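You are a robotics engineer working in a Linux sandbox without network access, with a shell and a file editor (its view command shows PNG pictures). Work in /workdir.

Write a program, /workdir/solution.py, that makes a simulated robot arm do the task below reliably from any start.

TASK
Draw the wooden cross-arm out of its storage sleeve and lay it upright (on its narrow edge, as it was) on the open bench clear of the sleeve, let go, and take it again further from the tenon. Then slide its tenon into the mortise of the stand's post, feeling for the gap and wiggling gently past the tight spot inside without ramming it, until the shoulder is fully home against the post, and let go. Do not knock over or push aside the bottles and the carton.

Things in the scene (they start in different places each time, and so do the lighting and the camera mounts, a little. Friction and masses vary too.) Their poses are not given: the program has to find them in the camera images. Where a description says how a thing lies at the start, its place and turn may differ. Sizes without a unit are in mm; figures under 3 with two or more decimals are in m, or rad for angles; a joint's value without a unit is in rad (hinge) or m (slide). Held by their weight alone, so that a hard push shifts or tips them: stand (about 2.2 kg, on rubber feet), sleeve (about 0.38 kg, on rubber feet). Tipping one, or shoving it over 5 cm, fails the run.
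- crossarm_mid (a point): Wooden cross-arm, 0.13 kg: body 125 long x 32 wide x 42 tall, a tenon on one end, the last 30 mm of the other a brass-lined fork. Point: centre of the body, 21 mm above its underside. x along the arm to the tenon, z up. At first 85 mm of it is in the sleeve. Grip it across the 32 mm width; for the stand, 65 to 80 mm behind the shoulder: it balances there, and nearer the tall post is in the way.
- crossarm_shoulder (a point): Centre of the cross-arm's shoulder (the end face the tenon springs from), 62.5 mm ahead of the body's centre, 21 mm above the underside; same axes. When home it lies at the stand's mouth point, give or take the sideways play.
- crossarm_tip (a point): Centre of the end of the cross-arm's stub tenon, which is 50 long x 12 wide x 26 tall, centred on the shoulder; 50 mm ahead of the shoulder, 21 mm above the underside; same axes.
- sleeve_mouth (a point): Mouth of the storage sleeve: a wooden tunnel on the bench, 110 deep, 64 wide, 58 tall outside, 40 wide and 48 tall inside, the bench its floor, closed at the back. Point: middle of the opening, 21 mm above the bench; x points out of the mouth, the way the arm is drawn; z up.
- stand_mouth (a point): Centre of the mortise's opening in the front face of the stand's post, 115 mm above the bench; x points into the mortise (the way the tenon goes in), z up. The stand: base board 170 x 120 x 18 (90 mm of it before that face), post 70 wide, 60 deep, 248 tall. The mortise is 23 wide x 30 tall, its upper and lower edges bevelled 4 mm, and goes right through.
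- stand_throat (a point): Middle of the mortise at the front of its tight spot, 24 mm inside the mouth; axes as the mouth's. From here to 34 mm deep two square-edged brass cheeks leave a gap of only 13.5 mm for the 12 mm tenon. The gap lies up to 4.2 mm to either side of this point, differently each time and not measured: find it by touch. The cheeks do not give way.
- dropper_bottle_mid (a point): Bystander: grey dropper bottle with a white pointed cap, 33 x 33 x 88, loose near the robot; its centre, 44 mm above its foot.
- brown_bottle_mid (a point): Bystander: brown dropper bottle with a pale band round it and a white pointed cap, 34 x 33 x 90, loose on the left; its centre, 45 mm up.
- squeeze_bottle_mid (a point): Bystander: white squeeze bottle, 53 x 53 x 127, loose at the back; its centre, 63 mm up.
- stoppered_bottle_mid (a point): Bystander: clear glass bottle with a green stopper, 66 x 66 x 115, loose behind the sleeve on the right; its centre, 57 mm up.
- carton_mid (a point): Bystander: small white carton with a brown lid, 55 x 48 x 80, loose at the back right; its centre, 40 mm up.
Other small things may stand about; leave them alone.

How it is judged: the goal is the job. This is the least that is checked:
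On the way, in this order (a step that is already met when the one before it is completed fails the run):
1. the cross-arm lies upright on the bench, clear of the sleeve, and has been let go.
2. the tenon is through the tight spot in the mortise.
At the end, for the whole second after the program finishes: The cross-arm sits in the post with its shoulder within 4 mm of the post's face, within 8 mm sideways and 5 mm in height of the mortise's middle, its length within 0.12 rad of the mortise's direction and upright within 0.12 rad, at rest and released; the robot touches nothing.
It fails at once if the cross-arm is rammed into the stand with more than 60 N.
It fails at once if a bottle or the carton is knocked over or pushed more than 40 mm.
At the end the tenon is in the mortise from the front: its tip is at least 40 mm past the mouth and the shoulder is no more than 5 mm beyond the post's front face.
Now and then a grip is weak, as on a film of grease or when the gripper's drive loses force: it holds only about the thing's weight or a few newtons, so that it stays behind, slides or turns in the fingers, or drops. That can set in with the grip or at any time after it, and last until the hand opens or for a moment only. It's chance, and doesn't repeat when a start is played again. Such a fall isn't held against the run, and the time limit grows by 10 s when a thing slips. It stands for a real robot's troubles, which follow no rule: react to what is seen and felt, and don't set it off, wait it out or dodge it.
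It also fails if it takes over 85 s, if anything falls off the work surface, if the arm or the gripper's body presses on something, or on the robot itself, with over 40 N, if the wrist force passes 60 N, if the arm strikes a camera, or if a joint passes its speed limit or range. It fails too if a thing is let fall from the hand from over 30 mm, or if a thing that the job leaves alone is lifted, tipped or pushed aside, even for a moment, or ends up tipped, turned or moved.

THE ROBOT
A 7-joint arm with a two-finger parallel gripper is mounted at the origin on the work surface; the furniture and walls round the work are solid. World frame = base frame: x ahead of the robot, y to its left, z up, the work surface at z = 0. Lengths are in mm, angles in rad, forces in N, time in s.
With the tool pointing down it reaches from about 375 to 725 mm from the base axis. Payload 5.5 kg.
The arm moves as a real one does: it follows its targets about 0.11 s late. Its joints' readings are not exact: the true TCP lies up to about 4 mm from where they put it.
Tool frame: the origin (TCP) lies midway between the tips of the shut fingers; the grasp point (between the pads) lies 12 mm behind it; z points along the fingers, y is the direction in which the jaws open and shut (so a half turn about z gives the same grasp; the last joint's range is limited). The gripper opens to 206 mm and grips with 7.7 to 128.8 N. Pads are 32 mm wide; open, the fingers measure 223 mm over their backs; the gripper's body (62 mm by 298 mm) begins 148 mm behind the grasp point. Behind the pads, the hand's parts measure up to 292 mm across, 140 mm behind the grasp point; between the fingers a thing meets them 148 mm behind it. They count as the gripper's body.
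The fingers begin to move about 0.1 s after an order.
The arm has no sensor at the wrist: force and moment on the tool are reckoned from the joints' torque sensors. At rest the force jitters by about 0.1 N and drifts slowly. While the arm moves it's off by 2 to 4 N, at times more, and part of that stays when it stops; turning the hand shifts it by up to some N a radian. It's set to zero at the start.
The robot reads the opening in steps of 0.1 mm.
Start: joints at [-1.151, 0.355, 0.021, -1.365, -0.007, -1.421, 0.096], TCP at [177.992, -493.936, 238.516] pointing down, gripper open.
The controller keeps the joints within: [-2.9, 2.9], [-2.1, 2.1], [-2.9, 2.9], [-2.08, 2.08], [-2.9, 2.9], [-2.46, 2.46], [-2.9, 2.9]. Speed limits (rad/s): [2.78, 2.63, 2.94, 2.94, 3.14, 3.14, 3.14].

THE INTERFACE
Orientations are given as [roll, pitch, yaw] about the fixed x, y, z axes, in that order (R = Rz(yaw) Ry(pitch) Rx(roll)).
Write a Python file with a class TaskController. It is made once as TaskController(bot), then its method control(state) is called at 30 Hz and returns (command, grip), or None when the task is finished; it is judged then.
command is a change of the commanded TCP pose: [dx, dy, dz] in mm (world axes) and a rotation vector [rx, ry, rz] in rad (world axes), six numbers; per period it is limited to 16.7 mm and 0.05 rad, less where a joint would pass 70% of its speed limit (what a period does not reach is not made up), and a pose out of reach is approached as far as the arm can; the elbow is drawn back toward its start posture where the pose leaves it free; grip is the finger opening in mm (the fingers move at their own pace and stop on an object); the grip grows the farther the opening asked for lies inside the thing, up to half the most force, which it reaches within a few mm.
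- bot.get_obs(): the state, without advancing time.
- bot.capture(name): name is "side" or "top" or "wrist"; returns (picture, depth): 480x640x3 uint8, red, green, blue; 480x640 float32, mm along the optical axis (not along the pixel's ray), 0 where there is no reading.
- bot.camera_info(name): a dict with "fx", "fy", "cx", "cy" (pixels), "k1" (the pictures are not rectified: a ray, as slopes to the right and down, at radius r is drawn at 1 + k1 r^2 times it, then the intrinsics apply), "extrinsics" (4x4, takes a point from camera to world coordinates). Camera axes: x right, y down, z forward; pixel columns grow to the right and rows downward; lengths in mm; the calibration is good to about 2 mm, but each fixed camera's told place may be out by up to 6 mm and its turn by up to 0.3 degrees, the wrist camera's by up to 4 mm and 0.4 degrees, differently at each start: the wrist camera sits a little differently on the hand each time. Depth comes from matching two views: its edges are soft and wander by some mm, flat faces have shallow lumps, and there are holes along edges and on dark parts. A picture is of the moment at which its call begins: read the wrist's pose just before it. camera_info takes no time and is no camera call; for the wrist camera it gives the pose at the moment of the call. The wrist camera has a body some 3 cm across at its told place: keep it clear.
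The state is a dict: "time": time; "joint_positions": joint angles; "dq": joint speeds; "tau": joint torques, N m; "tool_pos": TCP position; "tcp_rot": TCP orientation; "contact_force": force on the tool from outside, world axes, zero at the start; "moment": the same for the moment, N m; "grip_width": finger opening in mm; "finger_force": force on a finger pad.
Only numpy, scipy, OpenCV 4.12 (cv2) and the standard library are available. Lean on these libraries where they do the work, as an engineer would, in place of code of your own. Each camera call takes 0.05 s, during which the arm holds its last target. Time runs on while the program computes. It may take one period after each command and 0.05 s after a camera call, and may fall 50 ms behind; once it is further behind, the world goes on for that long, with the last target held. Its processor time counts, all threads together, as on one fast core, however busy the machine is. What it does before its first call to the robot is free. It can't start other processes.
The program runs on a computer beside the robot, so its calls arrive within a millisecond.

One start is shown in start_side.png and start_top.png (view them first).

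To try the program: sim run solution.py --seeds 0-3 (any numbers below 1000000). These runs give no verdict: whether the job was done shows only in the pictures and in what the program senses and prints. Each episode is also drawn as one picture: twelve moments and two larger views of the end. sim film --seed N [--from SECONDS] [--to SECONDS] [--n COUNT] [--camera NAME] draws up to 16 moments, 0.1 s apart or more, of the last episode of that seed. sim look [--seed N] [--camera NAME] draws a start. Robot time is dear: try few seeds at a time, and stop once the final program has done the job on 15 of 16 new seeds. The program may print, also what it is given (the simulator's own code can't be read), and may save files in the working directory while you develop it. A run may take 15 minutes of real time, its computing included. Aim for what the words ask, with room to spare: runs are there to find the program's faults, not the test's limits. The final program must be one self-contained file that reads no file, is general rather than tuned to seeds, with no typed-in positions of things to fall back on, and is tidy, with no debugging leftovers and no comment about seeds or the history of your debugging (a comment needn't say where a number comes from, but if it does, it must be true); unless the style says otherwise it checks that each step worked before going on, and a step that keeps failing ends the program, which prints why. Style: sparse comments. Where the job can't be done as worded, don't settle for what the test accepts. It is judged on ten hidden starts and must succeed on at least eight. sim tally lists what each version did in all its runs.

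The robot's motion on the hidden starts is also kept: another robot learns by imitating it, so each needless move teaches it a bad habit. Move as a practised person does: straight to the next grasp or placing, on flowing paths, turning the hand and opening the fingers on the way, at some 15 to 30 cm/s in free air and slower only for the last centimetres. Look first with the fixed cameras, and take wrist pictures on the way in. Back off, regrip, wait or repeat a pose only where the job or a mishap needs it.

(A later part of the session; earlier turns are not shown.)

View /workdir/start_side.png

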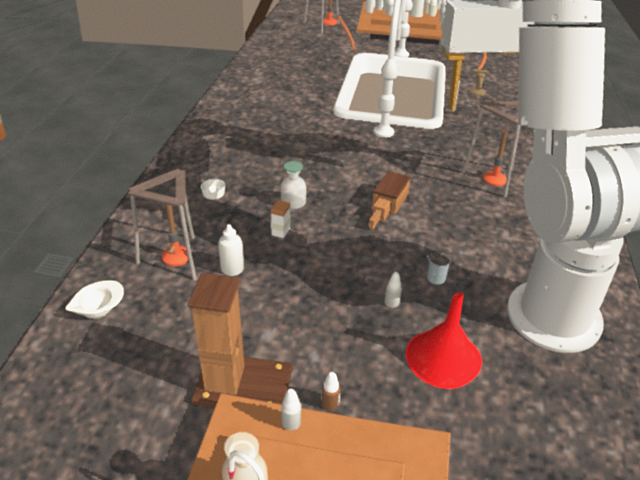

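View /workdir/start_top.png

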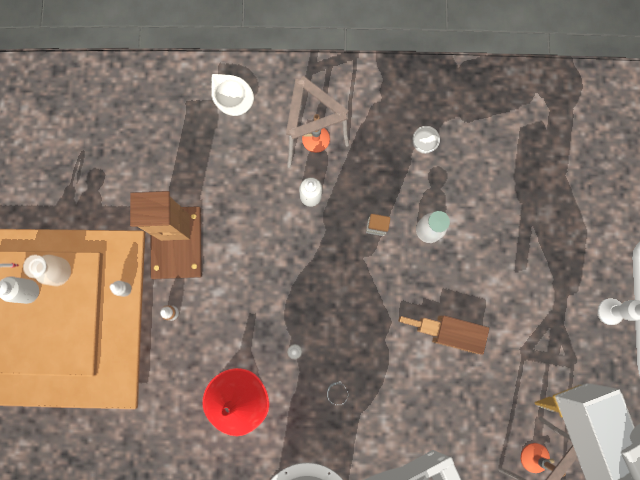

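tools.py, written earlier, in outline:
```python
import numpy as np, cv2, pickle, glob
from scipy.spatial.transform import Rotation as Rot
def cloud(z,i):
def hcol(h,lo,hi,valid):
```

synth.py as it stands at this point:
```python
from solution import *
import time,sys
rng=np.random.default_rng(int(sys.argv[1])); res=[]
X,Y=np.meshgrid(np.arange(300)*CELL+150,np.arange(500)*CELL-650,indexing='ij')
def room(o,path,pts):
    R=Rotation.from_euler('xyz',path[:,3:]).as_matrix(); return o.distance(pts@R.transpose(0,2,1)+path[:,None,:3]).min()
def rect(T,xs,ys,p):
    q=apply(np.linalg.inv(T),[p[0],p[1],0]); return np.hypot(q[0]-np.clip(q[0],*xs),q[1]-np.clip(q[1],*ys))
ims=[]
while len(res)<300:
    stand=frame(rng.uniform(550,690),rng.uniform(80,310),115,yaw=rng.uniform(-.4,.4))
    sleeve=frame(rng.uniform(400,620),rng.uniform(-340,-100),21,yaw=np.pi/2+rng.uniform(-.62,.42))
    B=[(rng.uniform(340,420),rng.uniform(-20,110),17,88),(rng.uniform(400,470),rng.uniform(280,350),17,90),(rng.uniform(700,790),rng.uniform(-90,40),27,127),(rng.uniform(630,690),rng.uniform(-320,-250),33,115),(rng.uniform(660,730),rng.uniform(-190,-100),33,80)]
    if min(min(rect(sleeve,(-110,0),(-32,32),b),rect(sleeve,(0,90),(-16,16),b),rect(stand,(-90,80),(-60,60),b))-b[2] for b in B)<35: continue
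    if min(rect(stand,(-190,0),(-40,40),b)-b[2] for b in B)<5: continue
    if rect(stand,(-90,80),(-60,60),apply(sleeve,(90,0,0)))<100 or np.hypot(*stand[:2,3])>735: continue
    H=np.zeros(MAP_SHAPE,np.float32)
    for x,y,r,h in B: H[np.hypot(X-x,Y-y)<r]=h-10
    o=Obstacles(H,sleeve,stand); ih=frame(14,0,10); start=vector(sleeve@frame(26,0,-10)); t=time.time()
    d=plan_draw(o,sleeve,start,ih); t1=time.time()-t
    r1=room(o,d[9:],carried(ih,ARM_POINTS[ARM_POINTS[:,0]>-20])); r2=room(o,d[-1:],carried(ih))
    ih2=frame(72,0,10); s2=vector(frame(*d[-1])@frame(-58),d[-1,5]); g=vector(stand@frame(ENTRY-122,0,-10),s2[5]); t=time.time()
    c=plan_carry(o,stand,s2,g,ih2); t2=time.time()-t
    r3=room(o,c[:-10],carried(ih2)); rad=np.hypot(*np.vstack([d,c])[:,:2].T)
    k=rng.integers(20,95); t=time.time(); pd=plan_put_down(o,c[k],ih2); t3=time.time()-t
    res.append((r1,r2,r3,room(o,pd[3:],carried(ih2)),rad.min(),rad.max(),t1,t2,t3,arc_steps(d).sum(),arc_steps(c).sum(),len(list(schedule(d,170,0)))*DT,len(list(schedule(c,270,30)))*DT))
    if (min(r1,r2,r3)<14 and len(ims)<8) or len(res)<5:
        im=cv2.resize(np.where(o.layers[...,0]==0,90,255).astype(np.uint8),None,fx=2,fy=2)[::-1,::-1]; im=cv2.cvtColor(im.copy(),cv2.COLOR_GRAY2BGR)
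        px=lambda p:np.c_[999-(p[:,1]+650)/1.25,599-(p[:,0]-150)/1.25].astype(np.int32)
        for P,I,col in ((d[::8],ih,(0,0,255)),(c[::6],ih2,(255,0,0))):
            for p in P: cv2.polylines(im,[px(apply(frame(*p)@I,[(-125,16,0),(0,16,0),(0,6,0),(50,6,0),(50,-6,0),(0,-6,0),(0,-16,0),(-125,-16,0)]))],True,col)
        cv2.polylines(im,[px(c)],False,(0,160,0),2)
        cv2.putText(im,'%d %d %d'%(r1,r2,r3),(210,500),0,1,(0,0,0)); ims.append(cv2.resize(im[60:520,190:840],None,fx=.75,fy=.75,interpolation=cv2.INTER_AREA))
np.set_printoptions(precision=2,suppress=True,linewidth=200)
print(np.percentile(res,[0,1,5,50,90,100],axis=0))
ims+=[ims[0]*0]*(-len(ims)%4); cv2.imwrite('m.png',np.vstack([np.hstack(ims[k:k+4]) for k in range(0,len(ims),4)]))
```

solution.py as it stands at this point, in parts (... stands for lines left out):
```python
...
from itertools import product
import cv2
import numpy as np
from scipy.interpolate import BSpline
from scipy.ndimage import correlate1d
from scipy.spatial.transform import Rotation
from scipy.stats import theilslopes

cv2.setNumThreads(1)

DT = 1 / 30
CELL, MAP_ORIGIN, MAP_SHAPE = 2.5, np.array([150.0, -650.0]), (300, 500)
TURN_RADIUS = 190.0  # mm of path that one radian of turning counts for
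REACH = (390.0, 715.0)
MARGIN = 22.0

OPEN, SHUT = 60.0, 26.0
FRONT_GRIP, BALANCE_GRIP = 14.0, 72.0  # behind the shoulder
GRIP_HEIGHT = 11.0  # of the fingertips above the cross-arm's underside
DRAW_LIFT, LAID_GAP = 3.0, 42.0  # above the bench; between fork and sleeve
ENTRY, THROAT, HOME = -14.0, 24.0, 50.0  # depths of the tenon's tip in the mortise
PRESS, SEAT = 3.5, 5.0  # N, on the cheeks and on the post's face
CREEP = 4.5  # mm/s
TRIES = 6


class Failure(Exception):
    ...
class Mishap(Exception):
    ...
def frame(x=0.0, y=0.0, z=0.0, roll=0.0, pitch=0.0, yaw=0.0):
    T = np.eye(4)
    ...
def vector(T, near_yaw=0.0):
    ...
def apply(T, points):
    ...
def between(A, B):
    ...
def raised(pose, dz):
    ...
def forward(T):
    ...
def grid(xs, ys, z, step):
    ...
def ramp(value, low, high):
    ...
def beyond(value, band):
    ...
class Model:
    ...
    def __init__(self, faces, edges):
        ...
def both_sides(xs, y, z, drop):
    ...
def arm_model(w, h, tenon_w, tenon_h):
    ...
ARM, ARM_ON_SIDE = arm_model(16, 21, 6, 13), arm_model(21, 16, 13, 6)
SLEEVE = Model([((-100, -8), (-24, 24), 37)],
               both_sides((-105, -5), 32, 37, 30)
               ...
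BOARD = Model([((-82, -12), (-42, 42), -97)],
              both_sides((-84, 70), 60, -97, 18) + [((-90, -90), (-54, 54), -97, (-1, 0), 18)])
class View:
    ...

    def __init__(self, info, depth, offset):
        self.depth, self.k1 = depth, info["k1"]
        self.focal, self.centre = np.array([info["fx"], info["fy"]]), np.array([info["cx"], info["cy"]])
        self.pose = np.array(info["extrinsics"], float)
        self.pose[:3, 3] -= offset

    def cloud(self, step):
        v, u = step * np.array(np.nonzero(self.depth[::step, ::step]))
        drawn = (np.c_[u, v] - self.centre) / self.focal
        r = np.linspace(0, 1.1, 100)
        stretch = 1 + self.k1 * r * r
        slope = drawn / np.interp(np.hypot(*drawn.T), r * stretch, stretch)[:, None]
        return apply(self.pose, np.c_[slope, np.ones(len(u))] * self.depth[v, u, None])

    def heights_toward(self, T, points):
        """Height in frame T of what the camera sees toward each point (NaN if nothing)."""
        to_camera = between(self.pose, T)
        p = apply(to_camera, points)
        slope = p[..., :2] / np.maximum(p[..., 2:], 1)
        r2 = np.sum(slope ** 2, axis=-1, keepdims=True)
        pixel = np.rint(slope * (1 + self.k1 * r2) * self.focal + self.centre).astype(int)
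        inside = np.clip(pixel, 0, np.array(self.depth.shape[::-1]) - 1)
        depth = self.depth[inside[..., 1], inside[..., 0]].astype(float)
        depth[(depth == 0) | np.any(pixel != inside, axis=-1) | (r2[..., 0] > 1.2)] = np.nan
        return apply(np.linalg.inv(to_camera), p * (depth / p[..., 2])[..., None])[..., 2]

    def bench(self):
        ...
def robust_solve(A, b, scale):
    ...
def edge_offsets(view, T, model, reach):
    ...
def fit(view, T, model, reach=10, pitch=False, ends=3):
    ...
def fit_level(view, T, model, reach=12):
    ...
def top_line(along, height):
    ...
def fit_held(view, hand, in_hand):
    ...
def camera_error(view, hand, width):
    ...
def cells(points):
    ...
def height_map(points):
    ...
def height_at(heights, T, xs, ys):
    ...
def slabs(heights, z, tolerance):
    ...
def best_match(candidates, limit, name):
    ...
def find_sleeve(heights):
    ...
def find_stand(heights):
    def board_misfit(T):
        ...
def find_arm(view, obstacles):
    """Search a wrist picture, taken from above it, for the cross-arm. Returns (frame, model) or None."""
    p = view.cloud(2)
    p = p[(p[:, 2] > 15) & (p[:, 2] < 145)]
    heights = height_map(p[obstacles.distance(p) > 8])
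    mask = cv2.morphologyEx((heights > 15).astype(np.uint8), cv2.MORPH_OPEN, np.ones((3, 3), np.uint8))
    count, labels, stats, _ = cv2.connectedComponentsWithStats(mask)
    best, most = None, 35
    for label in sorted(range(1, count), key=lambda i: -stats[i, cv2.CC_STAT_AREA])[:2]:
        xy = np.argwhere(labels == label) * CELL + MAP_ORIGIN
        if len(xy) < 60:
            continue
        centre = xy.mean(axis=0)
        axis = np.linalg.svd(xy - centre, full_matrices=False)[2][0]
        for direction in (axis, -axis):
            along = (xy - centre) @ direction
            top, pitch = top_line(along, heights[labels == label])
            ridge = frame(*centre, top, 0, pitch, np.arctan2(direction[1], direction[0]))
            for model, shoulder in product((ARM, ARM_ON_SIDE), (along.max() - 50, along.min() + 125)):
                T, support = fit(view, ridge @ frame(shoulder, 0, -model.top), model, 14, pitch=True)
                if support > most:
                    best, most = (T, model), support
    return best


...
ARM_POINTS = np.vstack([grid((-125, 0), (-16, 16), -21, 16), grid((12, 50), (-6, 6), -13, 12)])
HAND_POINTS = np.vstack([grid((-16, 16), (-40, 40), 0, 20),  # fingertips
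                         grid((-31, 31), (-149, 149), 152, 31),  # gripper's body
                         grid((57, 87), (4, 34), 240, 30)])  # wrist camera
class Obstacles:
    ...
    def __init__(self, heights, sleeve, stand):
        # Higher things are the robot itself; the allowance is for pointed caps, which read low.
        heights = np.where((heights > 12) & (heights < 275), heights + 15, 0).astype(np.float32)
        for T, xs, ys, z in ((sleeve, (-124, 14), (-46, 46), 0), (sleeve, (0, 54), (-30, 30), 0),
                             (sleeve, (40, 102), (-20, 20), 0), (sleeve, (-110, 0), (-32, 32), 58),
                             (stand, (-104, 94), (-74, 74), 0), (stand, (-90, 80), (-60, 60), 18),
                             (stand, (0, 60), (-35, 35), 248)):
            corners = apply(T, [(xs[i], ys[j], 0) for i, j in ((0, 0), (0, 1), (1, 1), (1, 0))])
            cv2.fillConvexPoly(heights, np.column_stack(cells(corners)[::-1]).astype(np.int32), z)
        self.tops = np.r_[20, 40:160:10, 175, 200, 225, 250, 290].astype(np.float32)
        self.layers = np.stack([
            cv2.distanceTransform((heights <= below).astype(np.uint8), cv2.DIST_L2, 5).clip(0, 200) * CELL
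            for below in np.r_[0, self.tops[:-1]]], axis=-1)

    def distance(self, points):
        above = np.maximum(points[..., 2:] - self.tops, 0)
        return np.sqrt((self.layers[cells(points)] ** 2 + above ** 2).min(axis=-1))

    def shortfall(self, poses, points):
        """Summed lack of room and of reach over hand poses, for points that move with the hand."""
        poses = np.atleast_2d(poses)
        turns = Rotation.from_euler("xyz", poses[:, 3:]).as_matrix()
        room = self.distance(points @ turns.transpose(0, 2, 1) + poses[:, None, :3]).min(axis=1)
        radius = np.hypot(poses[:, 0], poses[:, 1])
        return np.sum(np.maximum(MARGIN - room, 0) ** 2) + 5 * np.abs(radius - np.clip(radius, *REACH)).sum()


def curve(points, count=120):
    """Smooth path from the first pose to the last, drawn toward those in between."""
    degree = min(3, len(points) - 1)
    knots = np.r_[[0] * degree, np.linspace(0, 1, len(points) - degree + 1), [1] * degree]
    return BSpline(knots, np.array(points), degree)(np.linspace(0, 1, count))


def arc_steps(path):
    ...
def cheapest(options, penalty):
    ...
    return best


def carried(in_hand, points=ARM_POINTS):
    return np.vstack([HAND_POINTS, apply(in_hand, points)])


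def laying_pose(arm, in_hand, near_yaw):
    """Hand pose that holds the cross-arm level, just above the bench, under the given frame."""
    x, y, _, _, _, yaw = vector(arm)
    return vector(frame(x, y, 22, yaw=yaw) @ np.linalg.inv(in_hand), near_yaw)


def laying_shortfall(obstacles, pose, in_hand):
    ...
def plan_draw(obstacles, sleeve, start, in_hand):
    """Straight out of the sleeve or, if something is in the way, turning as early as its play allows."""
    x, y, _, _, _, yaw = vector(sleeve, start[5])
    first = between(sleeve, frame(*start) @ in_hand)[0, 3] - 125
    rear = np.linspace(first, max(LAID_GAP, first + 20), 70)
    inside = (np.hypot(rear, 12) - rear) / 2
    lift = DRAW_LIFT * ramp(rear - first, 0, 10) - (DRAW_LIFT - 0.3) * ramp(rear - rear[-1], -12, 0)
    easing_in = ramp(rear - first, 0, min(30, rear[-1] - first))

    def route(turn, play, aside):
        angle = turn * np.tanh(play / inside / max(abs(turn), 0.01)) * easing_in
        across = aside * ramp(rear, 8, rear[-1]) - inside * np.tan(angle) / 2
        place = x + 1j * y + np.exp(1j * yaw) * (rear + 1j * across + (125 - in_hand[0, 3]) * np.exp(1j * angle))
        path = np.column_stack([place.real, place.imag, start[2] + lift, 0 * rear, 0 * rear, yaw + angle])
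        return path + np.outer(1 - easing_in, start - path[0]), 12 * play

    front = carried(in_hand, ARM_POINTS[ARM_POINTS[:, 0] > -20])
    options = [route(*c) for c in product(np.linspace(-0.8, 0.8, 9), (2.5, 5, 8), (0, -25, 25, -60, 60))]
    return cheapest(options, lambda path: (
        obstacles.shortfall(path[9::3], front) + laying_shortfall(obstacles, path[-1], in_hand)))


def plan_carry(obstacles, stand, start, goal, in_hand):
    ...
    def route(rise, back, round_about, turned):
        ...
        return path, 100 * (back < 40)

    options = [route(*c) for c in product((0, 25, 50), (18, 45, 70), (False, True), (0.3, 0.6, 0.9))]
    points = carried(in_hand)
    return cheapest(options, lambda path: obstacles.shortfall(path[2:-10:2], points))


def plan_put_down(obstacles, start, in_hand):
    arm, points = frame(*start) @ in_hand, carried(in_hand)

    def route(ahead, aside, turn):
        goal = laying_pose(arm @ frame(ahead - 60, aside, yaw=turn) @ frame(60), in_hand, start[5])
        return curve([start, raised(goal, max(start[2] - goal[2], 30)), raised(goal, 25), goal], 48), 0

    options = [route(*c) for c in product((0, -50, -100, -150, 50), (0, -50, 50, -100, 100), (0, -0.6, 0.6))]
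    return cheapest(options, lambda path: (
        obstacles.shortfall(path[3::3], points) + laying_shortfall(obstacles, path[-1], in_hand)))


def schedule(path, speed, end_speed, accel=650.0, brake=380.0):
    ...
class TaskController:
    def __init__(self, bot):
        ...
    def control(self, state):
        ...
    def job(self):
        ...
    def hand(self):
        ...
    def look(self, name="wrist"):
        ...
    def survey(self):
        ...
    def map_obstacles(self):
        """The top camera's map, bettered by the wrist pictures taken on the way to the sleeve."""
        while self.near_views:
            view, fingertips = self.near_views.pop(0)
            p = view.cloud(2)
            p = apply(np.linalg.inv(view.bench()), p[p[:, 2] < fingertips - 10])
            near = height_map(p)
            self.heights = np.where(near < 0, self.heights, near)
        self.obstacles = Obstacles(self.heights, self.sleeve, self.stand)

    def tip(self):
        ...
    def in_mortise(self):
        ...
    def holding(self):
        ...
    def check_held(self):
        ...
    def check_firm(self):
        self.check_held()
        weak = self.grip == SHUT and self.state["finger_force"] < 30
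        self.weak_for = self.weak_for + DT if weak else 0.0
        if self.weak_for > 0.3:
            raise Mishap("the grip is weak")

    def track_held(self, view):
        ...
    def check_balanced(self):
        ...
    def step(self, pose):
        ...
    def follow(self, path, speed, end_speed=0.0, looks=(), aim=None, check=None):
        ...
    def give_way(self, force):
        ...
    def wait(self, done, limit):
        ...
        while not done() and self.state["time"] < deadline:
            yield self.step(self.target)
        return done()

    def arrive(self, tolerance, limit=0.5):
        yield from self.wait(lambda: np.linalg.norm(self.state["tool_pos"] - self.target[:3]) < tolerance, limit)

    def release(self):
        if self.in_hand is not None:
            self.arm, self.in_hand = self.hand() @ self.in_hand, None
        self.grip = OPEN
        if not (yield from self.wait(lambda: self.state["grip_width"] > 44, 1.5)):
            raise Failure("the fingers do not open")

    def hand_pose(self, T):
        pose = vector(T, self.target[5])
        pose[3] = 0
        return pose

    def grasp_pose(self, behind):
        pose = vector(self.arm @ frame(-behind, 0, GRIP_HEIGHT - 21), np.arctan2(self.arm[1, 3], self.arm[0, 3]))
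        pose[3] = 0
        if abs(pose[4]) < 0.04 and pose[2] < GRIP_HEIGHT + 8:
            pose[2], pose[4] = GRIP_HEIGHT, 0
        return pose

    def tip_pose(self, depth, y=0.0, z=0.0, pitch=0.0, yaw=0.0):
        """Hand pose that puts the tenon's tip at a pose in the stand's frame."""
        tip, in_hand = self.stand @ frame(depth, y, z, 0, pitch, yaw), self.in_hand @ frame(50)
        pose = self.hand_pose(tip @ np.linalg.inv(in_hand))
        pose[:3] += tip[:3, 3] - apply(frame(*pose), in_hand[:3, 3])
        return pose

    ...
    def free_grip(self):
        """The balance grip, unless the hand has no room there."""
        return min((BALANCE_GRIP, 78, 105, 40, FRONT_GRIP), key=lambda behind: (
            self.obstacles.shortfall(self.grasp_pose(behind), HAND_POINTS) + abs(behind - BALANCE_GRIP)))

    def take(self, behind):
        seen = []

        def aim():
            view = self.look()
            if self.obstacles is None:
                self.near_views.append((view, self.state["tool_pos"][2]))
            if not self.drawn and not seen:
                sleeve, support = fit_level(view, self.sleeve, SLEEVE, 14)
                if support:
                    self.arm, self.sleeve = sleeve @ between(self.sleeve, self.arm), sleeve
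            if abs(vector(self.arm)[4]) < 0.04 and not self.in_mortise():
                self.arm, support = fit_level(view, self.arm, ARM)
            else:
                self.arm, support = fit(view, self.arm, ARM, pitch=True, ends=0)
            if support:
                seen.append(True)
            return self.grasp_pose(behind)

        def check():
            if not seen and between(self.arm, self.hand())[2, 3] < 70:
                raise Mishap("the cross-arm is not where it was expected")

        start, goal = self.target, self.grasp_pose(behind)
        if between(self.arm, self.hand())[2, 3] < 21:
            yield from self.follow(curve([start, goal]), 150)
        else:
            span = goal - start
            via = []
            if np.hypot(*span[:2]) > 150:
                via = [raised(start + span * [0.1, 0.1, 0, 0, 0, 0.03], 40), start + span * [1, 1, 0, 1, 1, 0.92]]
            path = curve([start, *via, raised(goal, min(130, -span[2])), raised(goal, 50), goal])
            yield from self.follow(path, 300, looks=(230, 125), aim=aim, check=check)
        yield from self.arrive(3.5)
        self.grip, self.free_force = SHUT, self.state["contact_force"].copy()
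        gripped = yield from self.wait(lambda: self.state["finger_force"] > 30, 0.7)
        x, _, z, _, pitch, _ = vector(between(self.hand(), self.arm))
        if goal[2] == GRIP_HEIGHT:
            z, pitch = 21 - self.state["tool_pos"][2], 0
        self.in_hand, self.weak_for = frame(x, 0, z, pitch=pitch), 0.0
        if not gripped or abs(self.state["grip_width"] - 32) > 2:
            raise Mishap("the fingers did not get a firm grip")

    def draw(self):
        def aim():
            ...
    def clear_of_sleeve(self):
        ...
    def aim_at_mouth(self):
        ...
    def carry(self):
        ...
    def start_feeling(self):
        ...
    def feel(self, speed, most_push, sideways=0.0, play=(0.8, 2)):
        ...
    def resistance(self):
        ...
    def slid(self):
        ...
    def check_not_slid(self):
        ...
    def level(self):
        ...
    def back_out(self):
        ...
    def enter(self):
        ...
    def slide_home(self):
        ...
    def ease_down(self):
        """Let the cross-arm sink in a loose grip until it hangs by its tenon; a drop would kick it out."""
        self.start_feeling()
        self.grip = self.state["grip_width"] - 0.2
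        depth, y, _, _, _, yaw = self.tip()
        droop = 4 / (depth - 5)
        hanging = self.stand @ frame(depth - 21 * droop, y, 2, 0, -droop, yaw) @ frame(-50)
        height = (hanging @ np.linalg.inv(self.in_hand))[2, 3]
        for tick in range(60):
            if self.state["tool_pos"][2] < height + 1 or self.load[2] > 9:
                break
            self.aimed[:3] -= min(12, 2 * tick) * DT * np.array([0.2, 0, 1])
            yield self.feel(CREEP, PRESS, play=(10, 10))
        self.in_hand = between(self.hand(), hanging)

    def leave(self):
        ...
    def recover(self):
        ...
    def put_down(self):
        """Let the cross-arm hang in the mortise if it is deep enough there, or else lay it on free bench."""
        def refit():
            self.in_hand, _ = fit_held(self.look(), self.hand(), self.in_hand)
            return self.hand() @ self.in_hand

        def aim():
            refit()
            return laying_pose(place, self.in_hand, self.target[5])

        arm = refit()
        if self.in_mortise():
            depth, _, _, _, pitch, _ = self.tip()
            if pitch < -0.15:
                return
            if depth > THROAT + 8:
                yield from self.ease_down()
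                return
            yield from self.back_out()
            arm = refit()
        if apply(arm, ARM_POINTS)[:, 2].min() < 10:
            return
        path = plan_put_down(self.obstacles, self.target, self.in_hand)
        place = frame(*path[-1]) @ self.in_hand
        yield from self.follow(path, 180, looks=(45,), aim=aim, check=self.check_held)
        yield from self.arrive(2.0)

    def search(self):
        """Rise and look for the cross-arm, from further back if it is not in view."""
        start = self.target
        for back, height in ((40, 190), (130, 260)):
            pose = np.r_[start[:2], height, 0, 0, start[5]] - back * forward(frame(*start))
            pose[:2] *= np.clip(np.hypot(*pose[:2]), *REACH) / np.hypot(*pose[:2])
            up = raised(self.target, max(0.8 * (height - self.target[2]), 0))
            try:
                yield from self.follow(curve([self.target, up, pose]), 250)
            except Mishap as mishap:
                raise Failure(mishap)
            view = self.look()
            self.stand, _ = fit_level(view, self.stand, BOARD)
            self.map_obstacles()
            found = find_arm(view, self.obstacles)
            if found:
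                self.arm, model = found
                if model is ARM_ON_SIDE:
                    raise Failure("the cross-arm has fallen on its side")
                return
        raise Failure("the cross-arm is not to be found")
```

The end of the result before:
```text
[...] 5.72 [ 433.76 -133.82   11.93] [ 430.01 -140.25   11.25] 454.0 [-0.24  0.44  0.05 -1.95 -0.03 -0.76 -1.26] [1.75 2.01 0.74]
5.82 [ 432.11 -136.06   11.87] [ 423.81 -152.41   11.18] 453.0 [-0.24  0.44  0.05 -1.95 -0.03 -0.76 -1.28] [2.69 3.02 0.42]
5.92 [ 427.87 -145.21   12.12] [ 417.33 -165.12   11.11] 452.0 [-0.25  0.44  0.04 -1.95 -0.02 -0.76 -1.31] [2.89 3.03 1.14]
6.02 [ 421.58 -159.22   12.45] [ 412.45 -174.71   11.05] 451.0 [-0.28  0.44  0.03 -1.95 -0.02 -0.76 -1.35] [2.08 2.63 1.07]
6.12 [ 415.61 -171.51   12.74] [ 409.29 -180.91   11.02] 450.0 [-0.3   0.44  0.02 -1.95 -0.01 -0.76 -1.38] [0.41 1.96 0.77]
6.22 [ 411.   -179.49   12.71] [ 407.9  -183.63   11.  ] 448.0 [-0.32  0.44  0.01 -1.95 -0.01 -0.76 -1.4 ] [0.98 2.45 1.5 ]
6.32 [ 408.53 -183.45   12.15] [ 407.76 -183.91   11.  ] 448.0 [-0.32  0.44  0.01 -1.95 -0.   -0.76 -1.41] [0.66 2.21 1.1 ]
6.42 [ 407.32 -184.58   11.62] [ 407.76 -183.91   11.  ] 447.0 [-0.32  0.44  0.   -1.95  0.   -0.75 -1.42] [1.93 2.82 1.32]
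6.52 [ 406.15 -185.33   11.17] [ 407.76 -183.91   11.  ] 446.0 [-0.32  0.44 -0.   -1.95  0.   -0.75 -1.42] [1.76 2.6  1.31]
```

```bash
cd /workdir; cat > replay.py <<'E'
import sys
from tools import *
import solution as S
from solution import *
np.set_printoptions(precision=2,suppress=True,linewidth=200)
ims=[]
for fn in sys.argv[1:]:
    log,pics=pickle.load(open(fn,'rb'))
    if pics[0][1]!='top': continue
    V=lambda p,off=0:View(p[2],p[4].astype(np.float32),off)
    hand=lambda st:frame(*st['tool_pos'],*st['tcp_rot'])@frame(roll=np.pi)
    c=TaskController(None); top=V(pics[0]); c.heights=height_map(apply(np.linalg.inv(top.bench()),top.cloud(1)))
    err=camera_error(V(pics[1]),hand(pics[1][5]),pics[1][5]['grip_width'])
    k=next(i for i,l in enumerate(log) if l[0]['finger_force']>30)
    c.stand,c.sleeve=log[k][3],log[k][6]
    c.near_views=[(V(p,hand(p[5])[:3,:3]@err),p[5]['tool_pos'][2]) for p in pics[2:4]]
    c.map_obstacles(); o=c.obstacles; ih=log[k][4]
    d=plan_draw(o,c.sleeve,log[k-1][1],ih); print(fn,d[0],d[-1])
    h=o.tops[np.argmax(o.layers[...,::-1]==0,axis=2)*-1-1]*(o.layers[...,0]==0)
    im=cv2.resize(hcol(h,0,260,h>0),None,fx=2,fy=2,interpolation=cv2.INTER_NEAREST)[::-1,::-1].copy()
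    px=lambda p:np.c_[999-(p[:,1]+650)/1.25,599-(p[:,0]-150)/1.25].astype(np.int32)
    for l in log[::5]:
        if l[0]['finger_force']>30: cv2.polylines(im,[px(apply(hand(l[0])@l[4],[(-125,16,0),(0,16,0),(0,6,0),(50,6,0),(50,-6,0),(0,-6,0),(0,-16,0),(-125,-16,0)]))],True,(200,200,200))
    ims.append(im[60:560,190:840])
ims+=[ims[0]*0]*(-len(ims)%3); cv2.imwrite('m.png',np.vstack([np.hstack(ims[k:k+3]) for k in range(0,len(ims),3)]))
E
python3 replay.py data/run_1799220125030.pkl data/run_1799220123275.pkl data/run_1799220122984.pkl data/run_1799220003619.pkl data/run_1799219984464.pkl data/run_1799219688776.pkl
```

View /workdir/m.png

```text
data/run_1799220125030.pkl [ 374.79 -241.34   11.      0.      0.      0.89] [ 452.47 -144.13   11.3     0.      0.      0.89]
data/run_1799220123275.pkl [ 505.44 -147.95   11.      0.      0.      2.04] [472.79 -23.64  11.3    0.     0.     1.82]
data/run_1799220122984.pkl [ 399.23 -193.01   11.      0.      0.      1.14] [471.82 -88.84  11.3    0.     0.     0.95]
data/run_1799220003619.pkl [ 431.74 -191.93   11.      0.      0.      1.68] [481.45 -61.35  11.3    0.     0.     1.31]
data/run_1799219984464.pkl [ 531.07 -150.79   11.      0.      0.      1.33] [579.43 -35.55  11.3    0.     0.     1.14]
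data/run_1799219688776.pkl [ 541.02 -223.85   11.      0.      0.      1.74] [520.78 -96.61  11.3    0.     0.     1.73]
```

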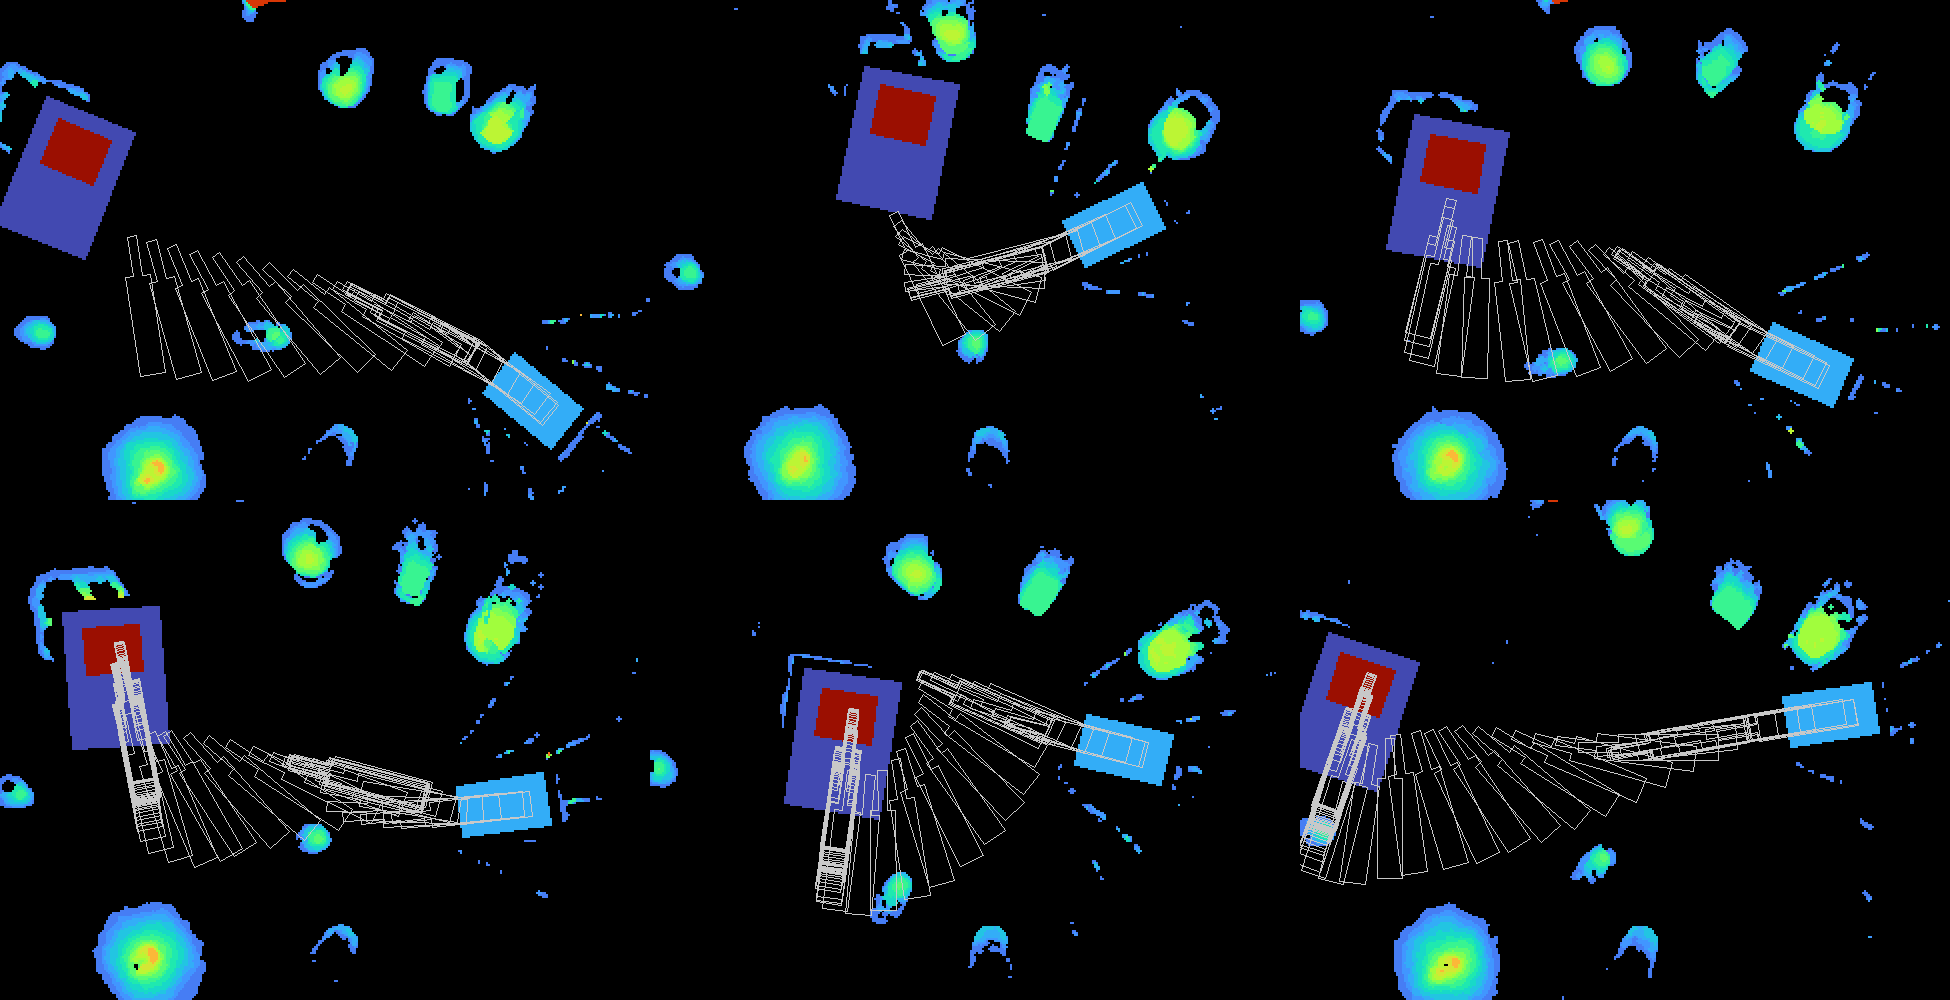

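```bash
cd /workdir; python3 - <<'E'
s=open('solution.py').read()
def rep(a,b):
    global s
    assert s.count(a)==1,(s.count(a),a)
    s=s.replace(a,b)
def cut(a,b,new):
    global s
    i=s.index(a); j=s.index(b,i); s=s[:i]+new+s[j:]

rep("REACH = (390.0, 715.0)\n","SHOULDER_HEIGHT, WRIST_TO_TCP, ARM_SPAN = 286.0, 450.0, (442.0, 775.0)  # of the robot\n")
rep('''    def heights_toward(self''','''    def scenery(self):
        """The cloud without the hand and the false points along its outline."""
        hand = ((self.depth > 0) & (self.depth < 285)).astype(np.uint8)
        return self.cloud(2, cv2.dilate(hand, np.ones((21, 21), np.uint8)) == 0)

    def heights_toward(self''')
rep('''    def cloud(self, step):
        v, u = step * np.array(np.nonzero(self.depth[::step, ::step]))''','''    def cloud(self, step, mask=True):
        v, u = step * np.array(np.nonzero(((self.depth > 0) & mask)[::step, ::step]))''')
rep('''    p = view.cloud(2)
    p = p[(p[:, 2] > 15) & (p[:, 2] < 145)]''','''    p = view.scenery()
    p = p[(p[:, 2] > 15) & (p[:, 2] < 145)]''')
cut("        # Higher things are the robot","        for T, xs, ys, z in",'''        # What is very high is the robot itself. Bottles read low, as their caps are thin.
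        heights = cv2.morphologyEx(np.where(heights < 275, heights, 0), cv2.MORPH_OPEN, np.ones((3, 3), np.uint8))
        heights = np.where(heights > 28, np.maximum(heights + 15, 100), 30 * (heights > 12)).astype(np.float32)
''')
cut("    def shortfall(self","def curve(",'''    def shortfall(self, poses, points, margin=MARGIN):
        """Summed lack of room and of reach over hand poses, for points that move with the hand."""
        poses = np.atleast_2d(poses)
        turns = Rotation.from_euler("xyz", poses[:, 3:]).as_matrix()
        room = self.distance(points @ turns.transpose(0, 2, 1) + poses[:, None, :3]).min(axis=1)
        span = np.linalg.norm(poses[:, :3] + WRIST_TO_TCP * turns[:, :, 2] - [0, 0, SHOULDER_HEIGHT], axis=1)
        return np.sum(np.maximum(margin - room, 0) ** 2 + 20 * np.abs(span - np.clip(span, *ARM_SPAN)))


''')
rep('''def laying_pose(arm, in_hand, near_yaw):''','''def laying_pose(bench, arm, in_hand, near_yaw):''')
rep("vector(frame(x, y, 22, yaw=yaw) @ np.linalg.inv(in_hand), near_yaw)","vector(bench @ frame(x, y, 22.5, yaw=yaw) @ np.linalg.inv(in_hand), near_yaw)")
rep("def plan_put_down(obstacles, start, in_hand):","def plan_put_down(obstacles, bench, start, in_hand):")
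rep("goal = laying_pose(arm @","goal = laying_pose(bench, arm @")
rep("(DRAW_LIFT - 0.3)","(DRAW_LIFT - 0.6)")
rep("DRAW_LIFT, LAID_GAP = 3.0,","DRAW_LIFT, LAID_GAP = 2.7,")
cut("            view, fingertips = self.near_views","            self.heights = np.where",'''            view = self.near_views.pop(0)
            near = height_map(apply(np.linalg.inv(view.bench()), view.scenery()))
''')
rep('self.near_views.append((view, self.state["tool_pos"][2]))',"self.near_views.append(view)")
rep('''        self.grip, self.free_force = SHUT, self.state["contact_force"].copy()
''','''        self.grip, self.free_force = SHUT, self.state["contact_force"].copy()
        yield self.step(raised(self.target, np.clip(self.state["tool_pos"][2] - self.target[2], 0, 2)))
''')
rep('''        x, _, z, _, pitch, _ = vector(between(self.hand(), self.arm))
        if goal[2] == GRIP_HEIGHT:
            z, pitch = 21 - self.state["tool_pos"][2], 0
''','''        x, _, z, _, pitch, _ = vector(between(self.hand(), self.arm))
''')
cut("    def grasp_pose(self","    def tip_pose(",'''    def grasp_pose(self, behind):
        bearing = np.arctan2(self.arm[1, 3], self.arm[0, 3])
        pose = vector(self.arm @ frame(-behind, 0, GRIP_HEIGHT - 21), bearing)
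        pose[3:5] = 0, pose[4] * self.in_mortise()
        if pose[2] < GRIP_HEIGHT + 9 and abs(vector(self.arm)[4]) < 0.04:
            pose[2] = GRIP_HEIGHT
        return pose

''')
rep("self.grasp_pose(behind), HAND_POINTS) + abs","self.grasp_pose(behind), HAND_POINTS, 10) * 3 + abs")
rep("if self.weak_for > 0.3:","if self.weak_for > 0.2:")
rep('''        self.grip = self.state["grip_width"] - 0.2
''','''        self.loosen()
''')
rep('''    def release(self):''','''    def loosen(self):
        self.grip = self.state["grip_width"] - 0.2

    def release(self):''')
cut("        def refit():","    def search(self):",'''        def refit():
            view = self.look()
            self.in_hand, _ = fit_held(view, self.hand(), self.in_hand)
            return view.bench()

        def aim():
            self.loosen()
            return laying_pose(refit(), place, self.in_hand, self.target[5])

        bench = refit()
        if self.in_mortise():
            depth, _, _, _, pitch, _ = self.tip()
            if pitch < -0.15:
                return
            if depth > THROAT + 8:
                yield from self.ease_down()
                return
            yield from self.back_out()
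            bench = refit()
        if apply(between(bench, self.hand() @ self.in_hand), ARM_POINTS)[:, 2].min() < 8:
            return
        path = plan_put_down(self.obstacles, bench, self.target, self.in_hand)
        place = frame(*path[-1]) @ self.in_hand
        yield from self.follow(path, 180, looks=(35,), aim=aim, check=self.check_held)
        yield from self.arrive(2.0)

''')
rep("np.clip(np.hypot(*pose[:2]), *REACH)","np.clip(np.hypot(*pose[:2]), 380, 630)")
open('solution.py','w').write(s)
s=open('replay.py').read()
s=s.replace("[(V(p,hand(p[5])[:3,:3]@err),p[5]['tool_pos'][2]) for","[V(p,hand(p[5])[:3,:3]@err) for").replace("c.stand,c.sleeve=log[k][3],log[k][6]","c.stand,c.sleeve=log[k][3],log[k][6]")
open('replay.py','w').write(s)
s=open('synth.py').read().replace("plan_put_down(o,c[k]","plan_put_down(o,np.eye(4),c[k]"); open('synth.py','w').write(s)
E
python3 synth.py 2; python3 replay.py data/run_1799220125030.pkl data/run_1799220123275.pkl data/run_1799220122984.pkl data/run_1799220003619.pkl data/run_1799219984464.pkl data/run_1799219688776.pkl
```

View /workdir/m.png

```text
[[  0.     7.5    3.95   6.31 366.01 451.72   0.01   0.02   0.03 127.63 278.98   1.17   1.57]
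 [ 18.96  21.47   3.95  14.99 372.18 471.22   0.01   0.02   0.03 127.63 328.01   1.17   1.77]
 [ 21.97  23.59  13.26  19.96 394.73 494.56   0.01   0.02   0.04 127.63 380.79   1.17   1.93]
 [ 25.    39.95  27.98  29.47 447.52 565.01   0.01   0.03   0.04 127.63 527.74   1.17   2.5 ]
 [ 25.98  41.46  30.96  53.14 495.03 613.83   0.02   0.07   0.06 148.06 657.86   1.37   2.97]
 [ 27.5   43.48  32.46  90.   538.33 657.6    0.17   0.16   0.12 259.39 863.59   2.     3.7 ]]
data/run_1799220125030.pkl [ 374.79 -241.34   11.      0.      0.      0.89] [ 452.47 -144.13   11.6     0.      0.      0.89]
data/run_1799220123275.pkl [ 505.44 -147.95   11.      0.      0.      2.04] [472.79 -23.64  11.6    0.     0.     1.82]
data/run_1799220122984.pkl [ 399.23 -193.01   11.      0.      0.      1.14] [452.82 -77.83  11.6    0.     0.     1.15]
data/run_1799220003619.pkl [ 431.74 -191.93   11.      0.      0.      1.68] [481.45 -61.35  11.6    0.     0.     1.31]
data/run_1799219984464.pkl [ 531.07 -150.79   11.      0.      0.      1.33] [579.43 -35.55  11.6    0.     0.     1.14]
data/run_1799219688776.pkl [ 541.02 -223.85   11.      0.      0.      1.74] [520.78 -96.61  11.6    0.     0.     1.73]
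```

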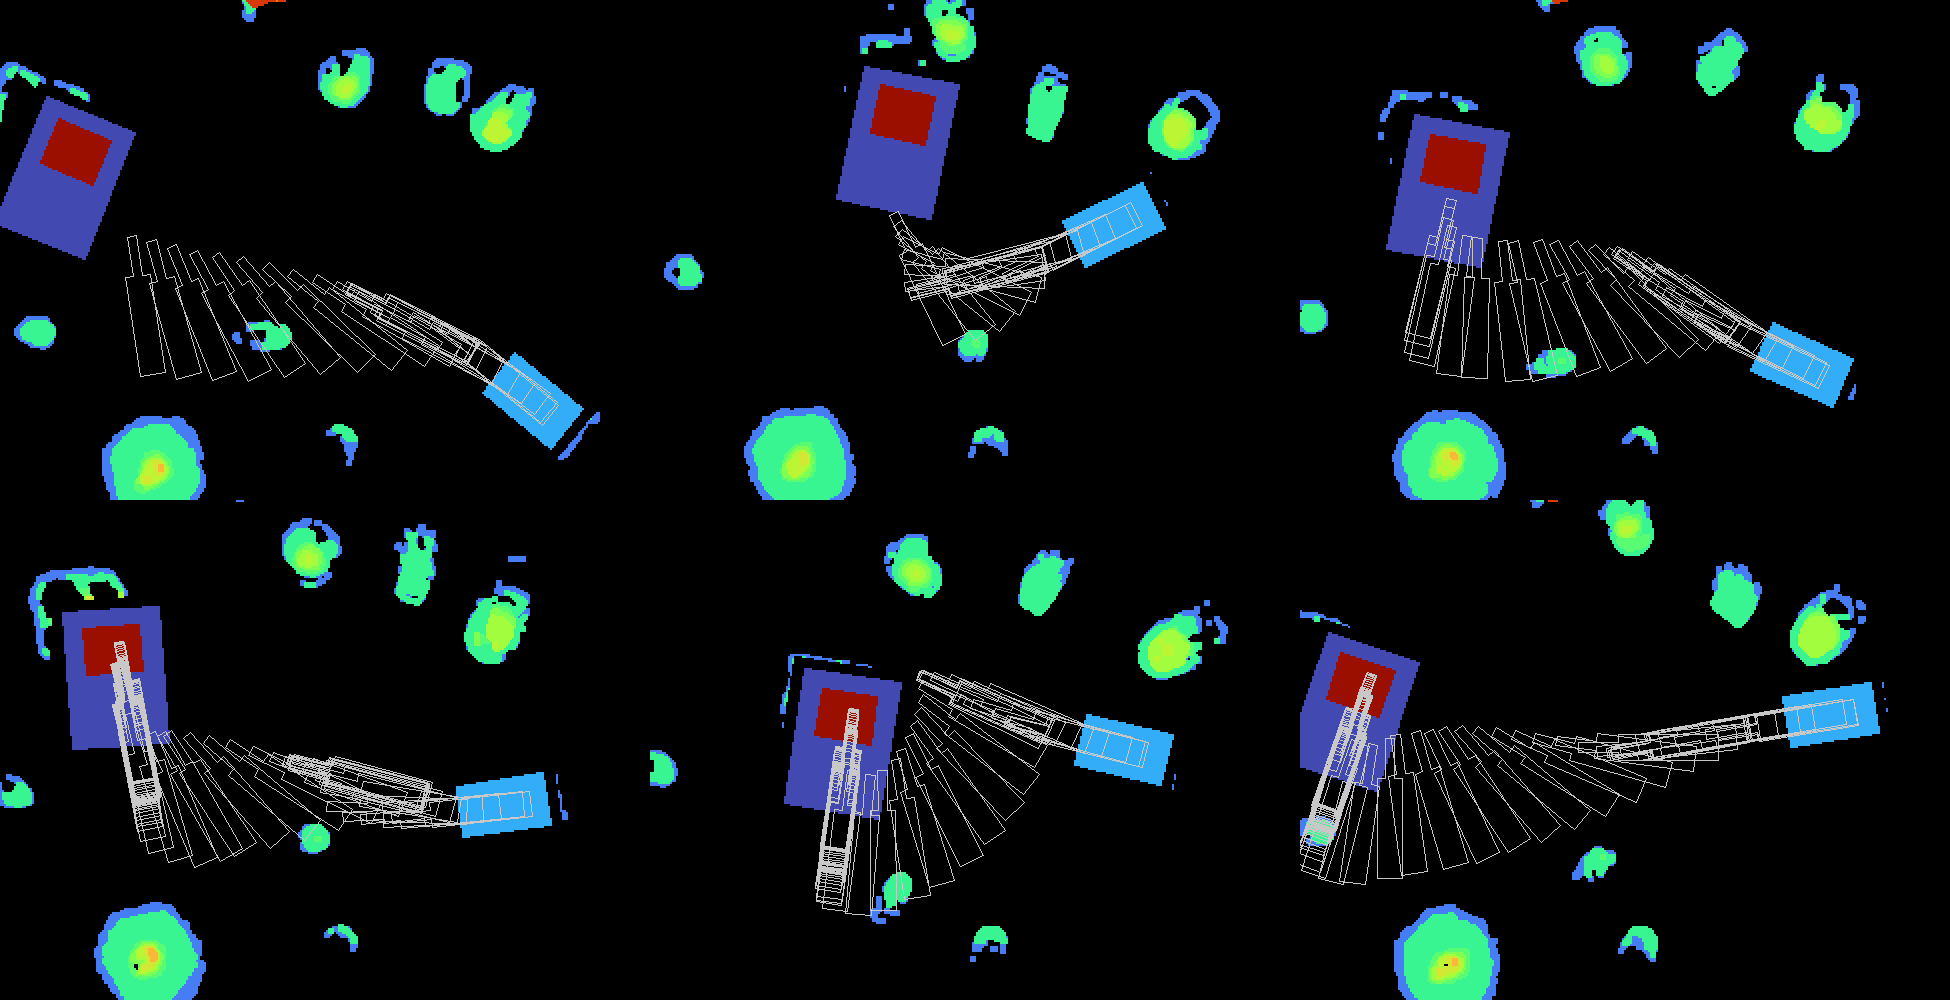

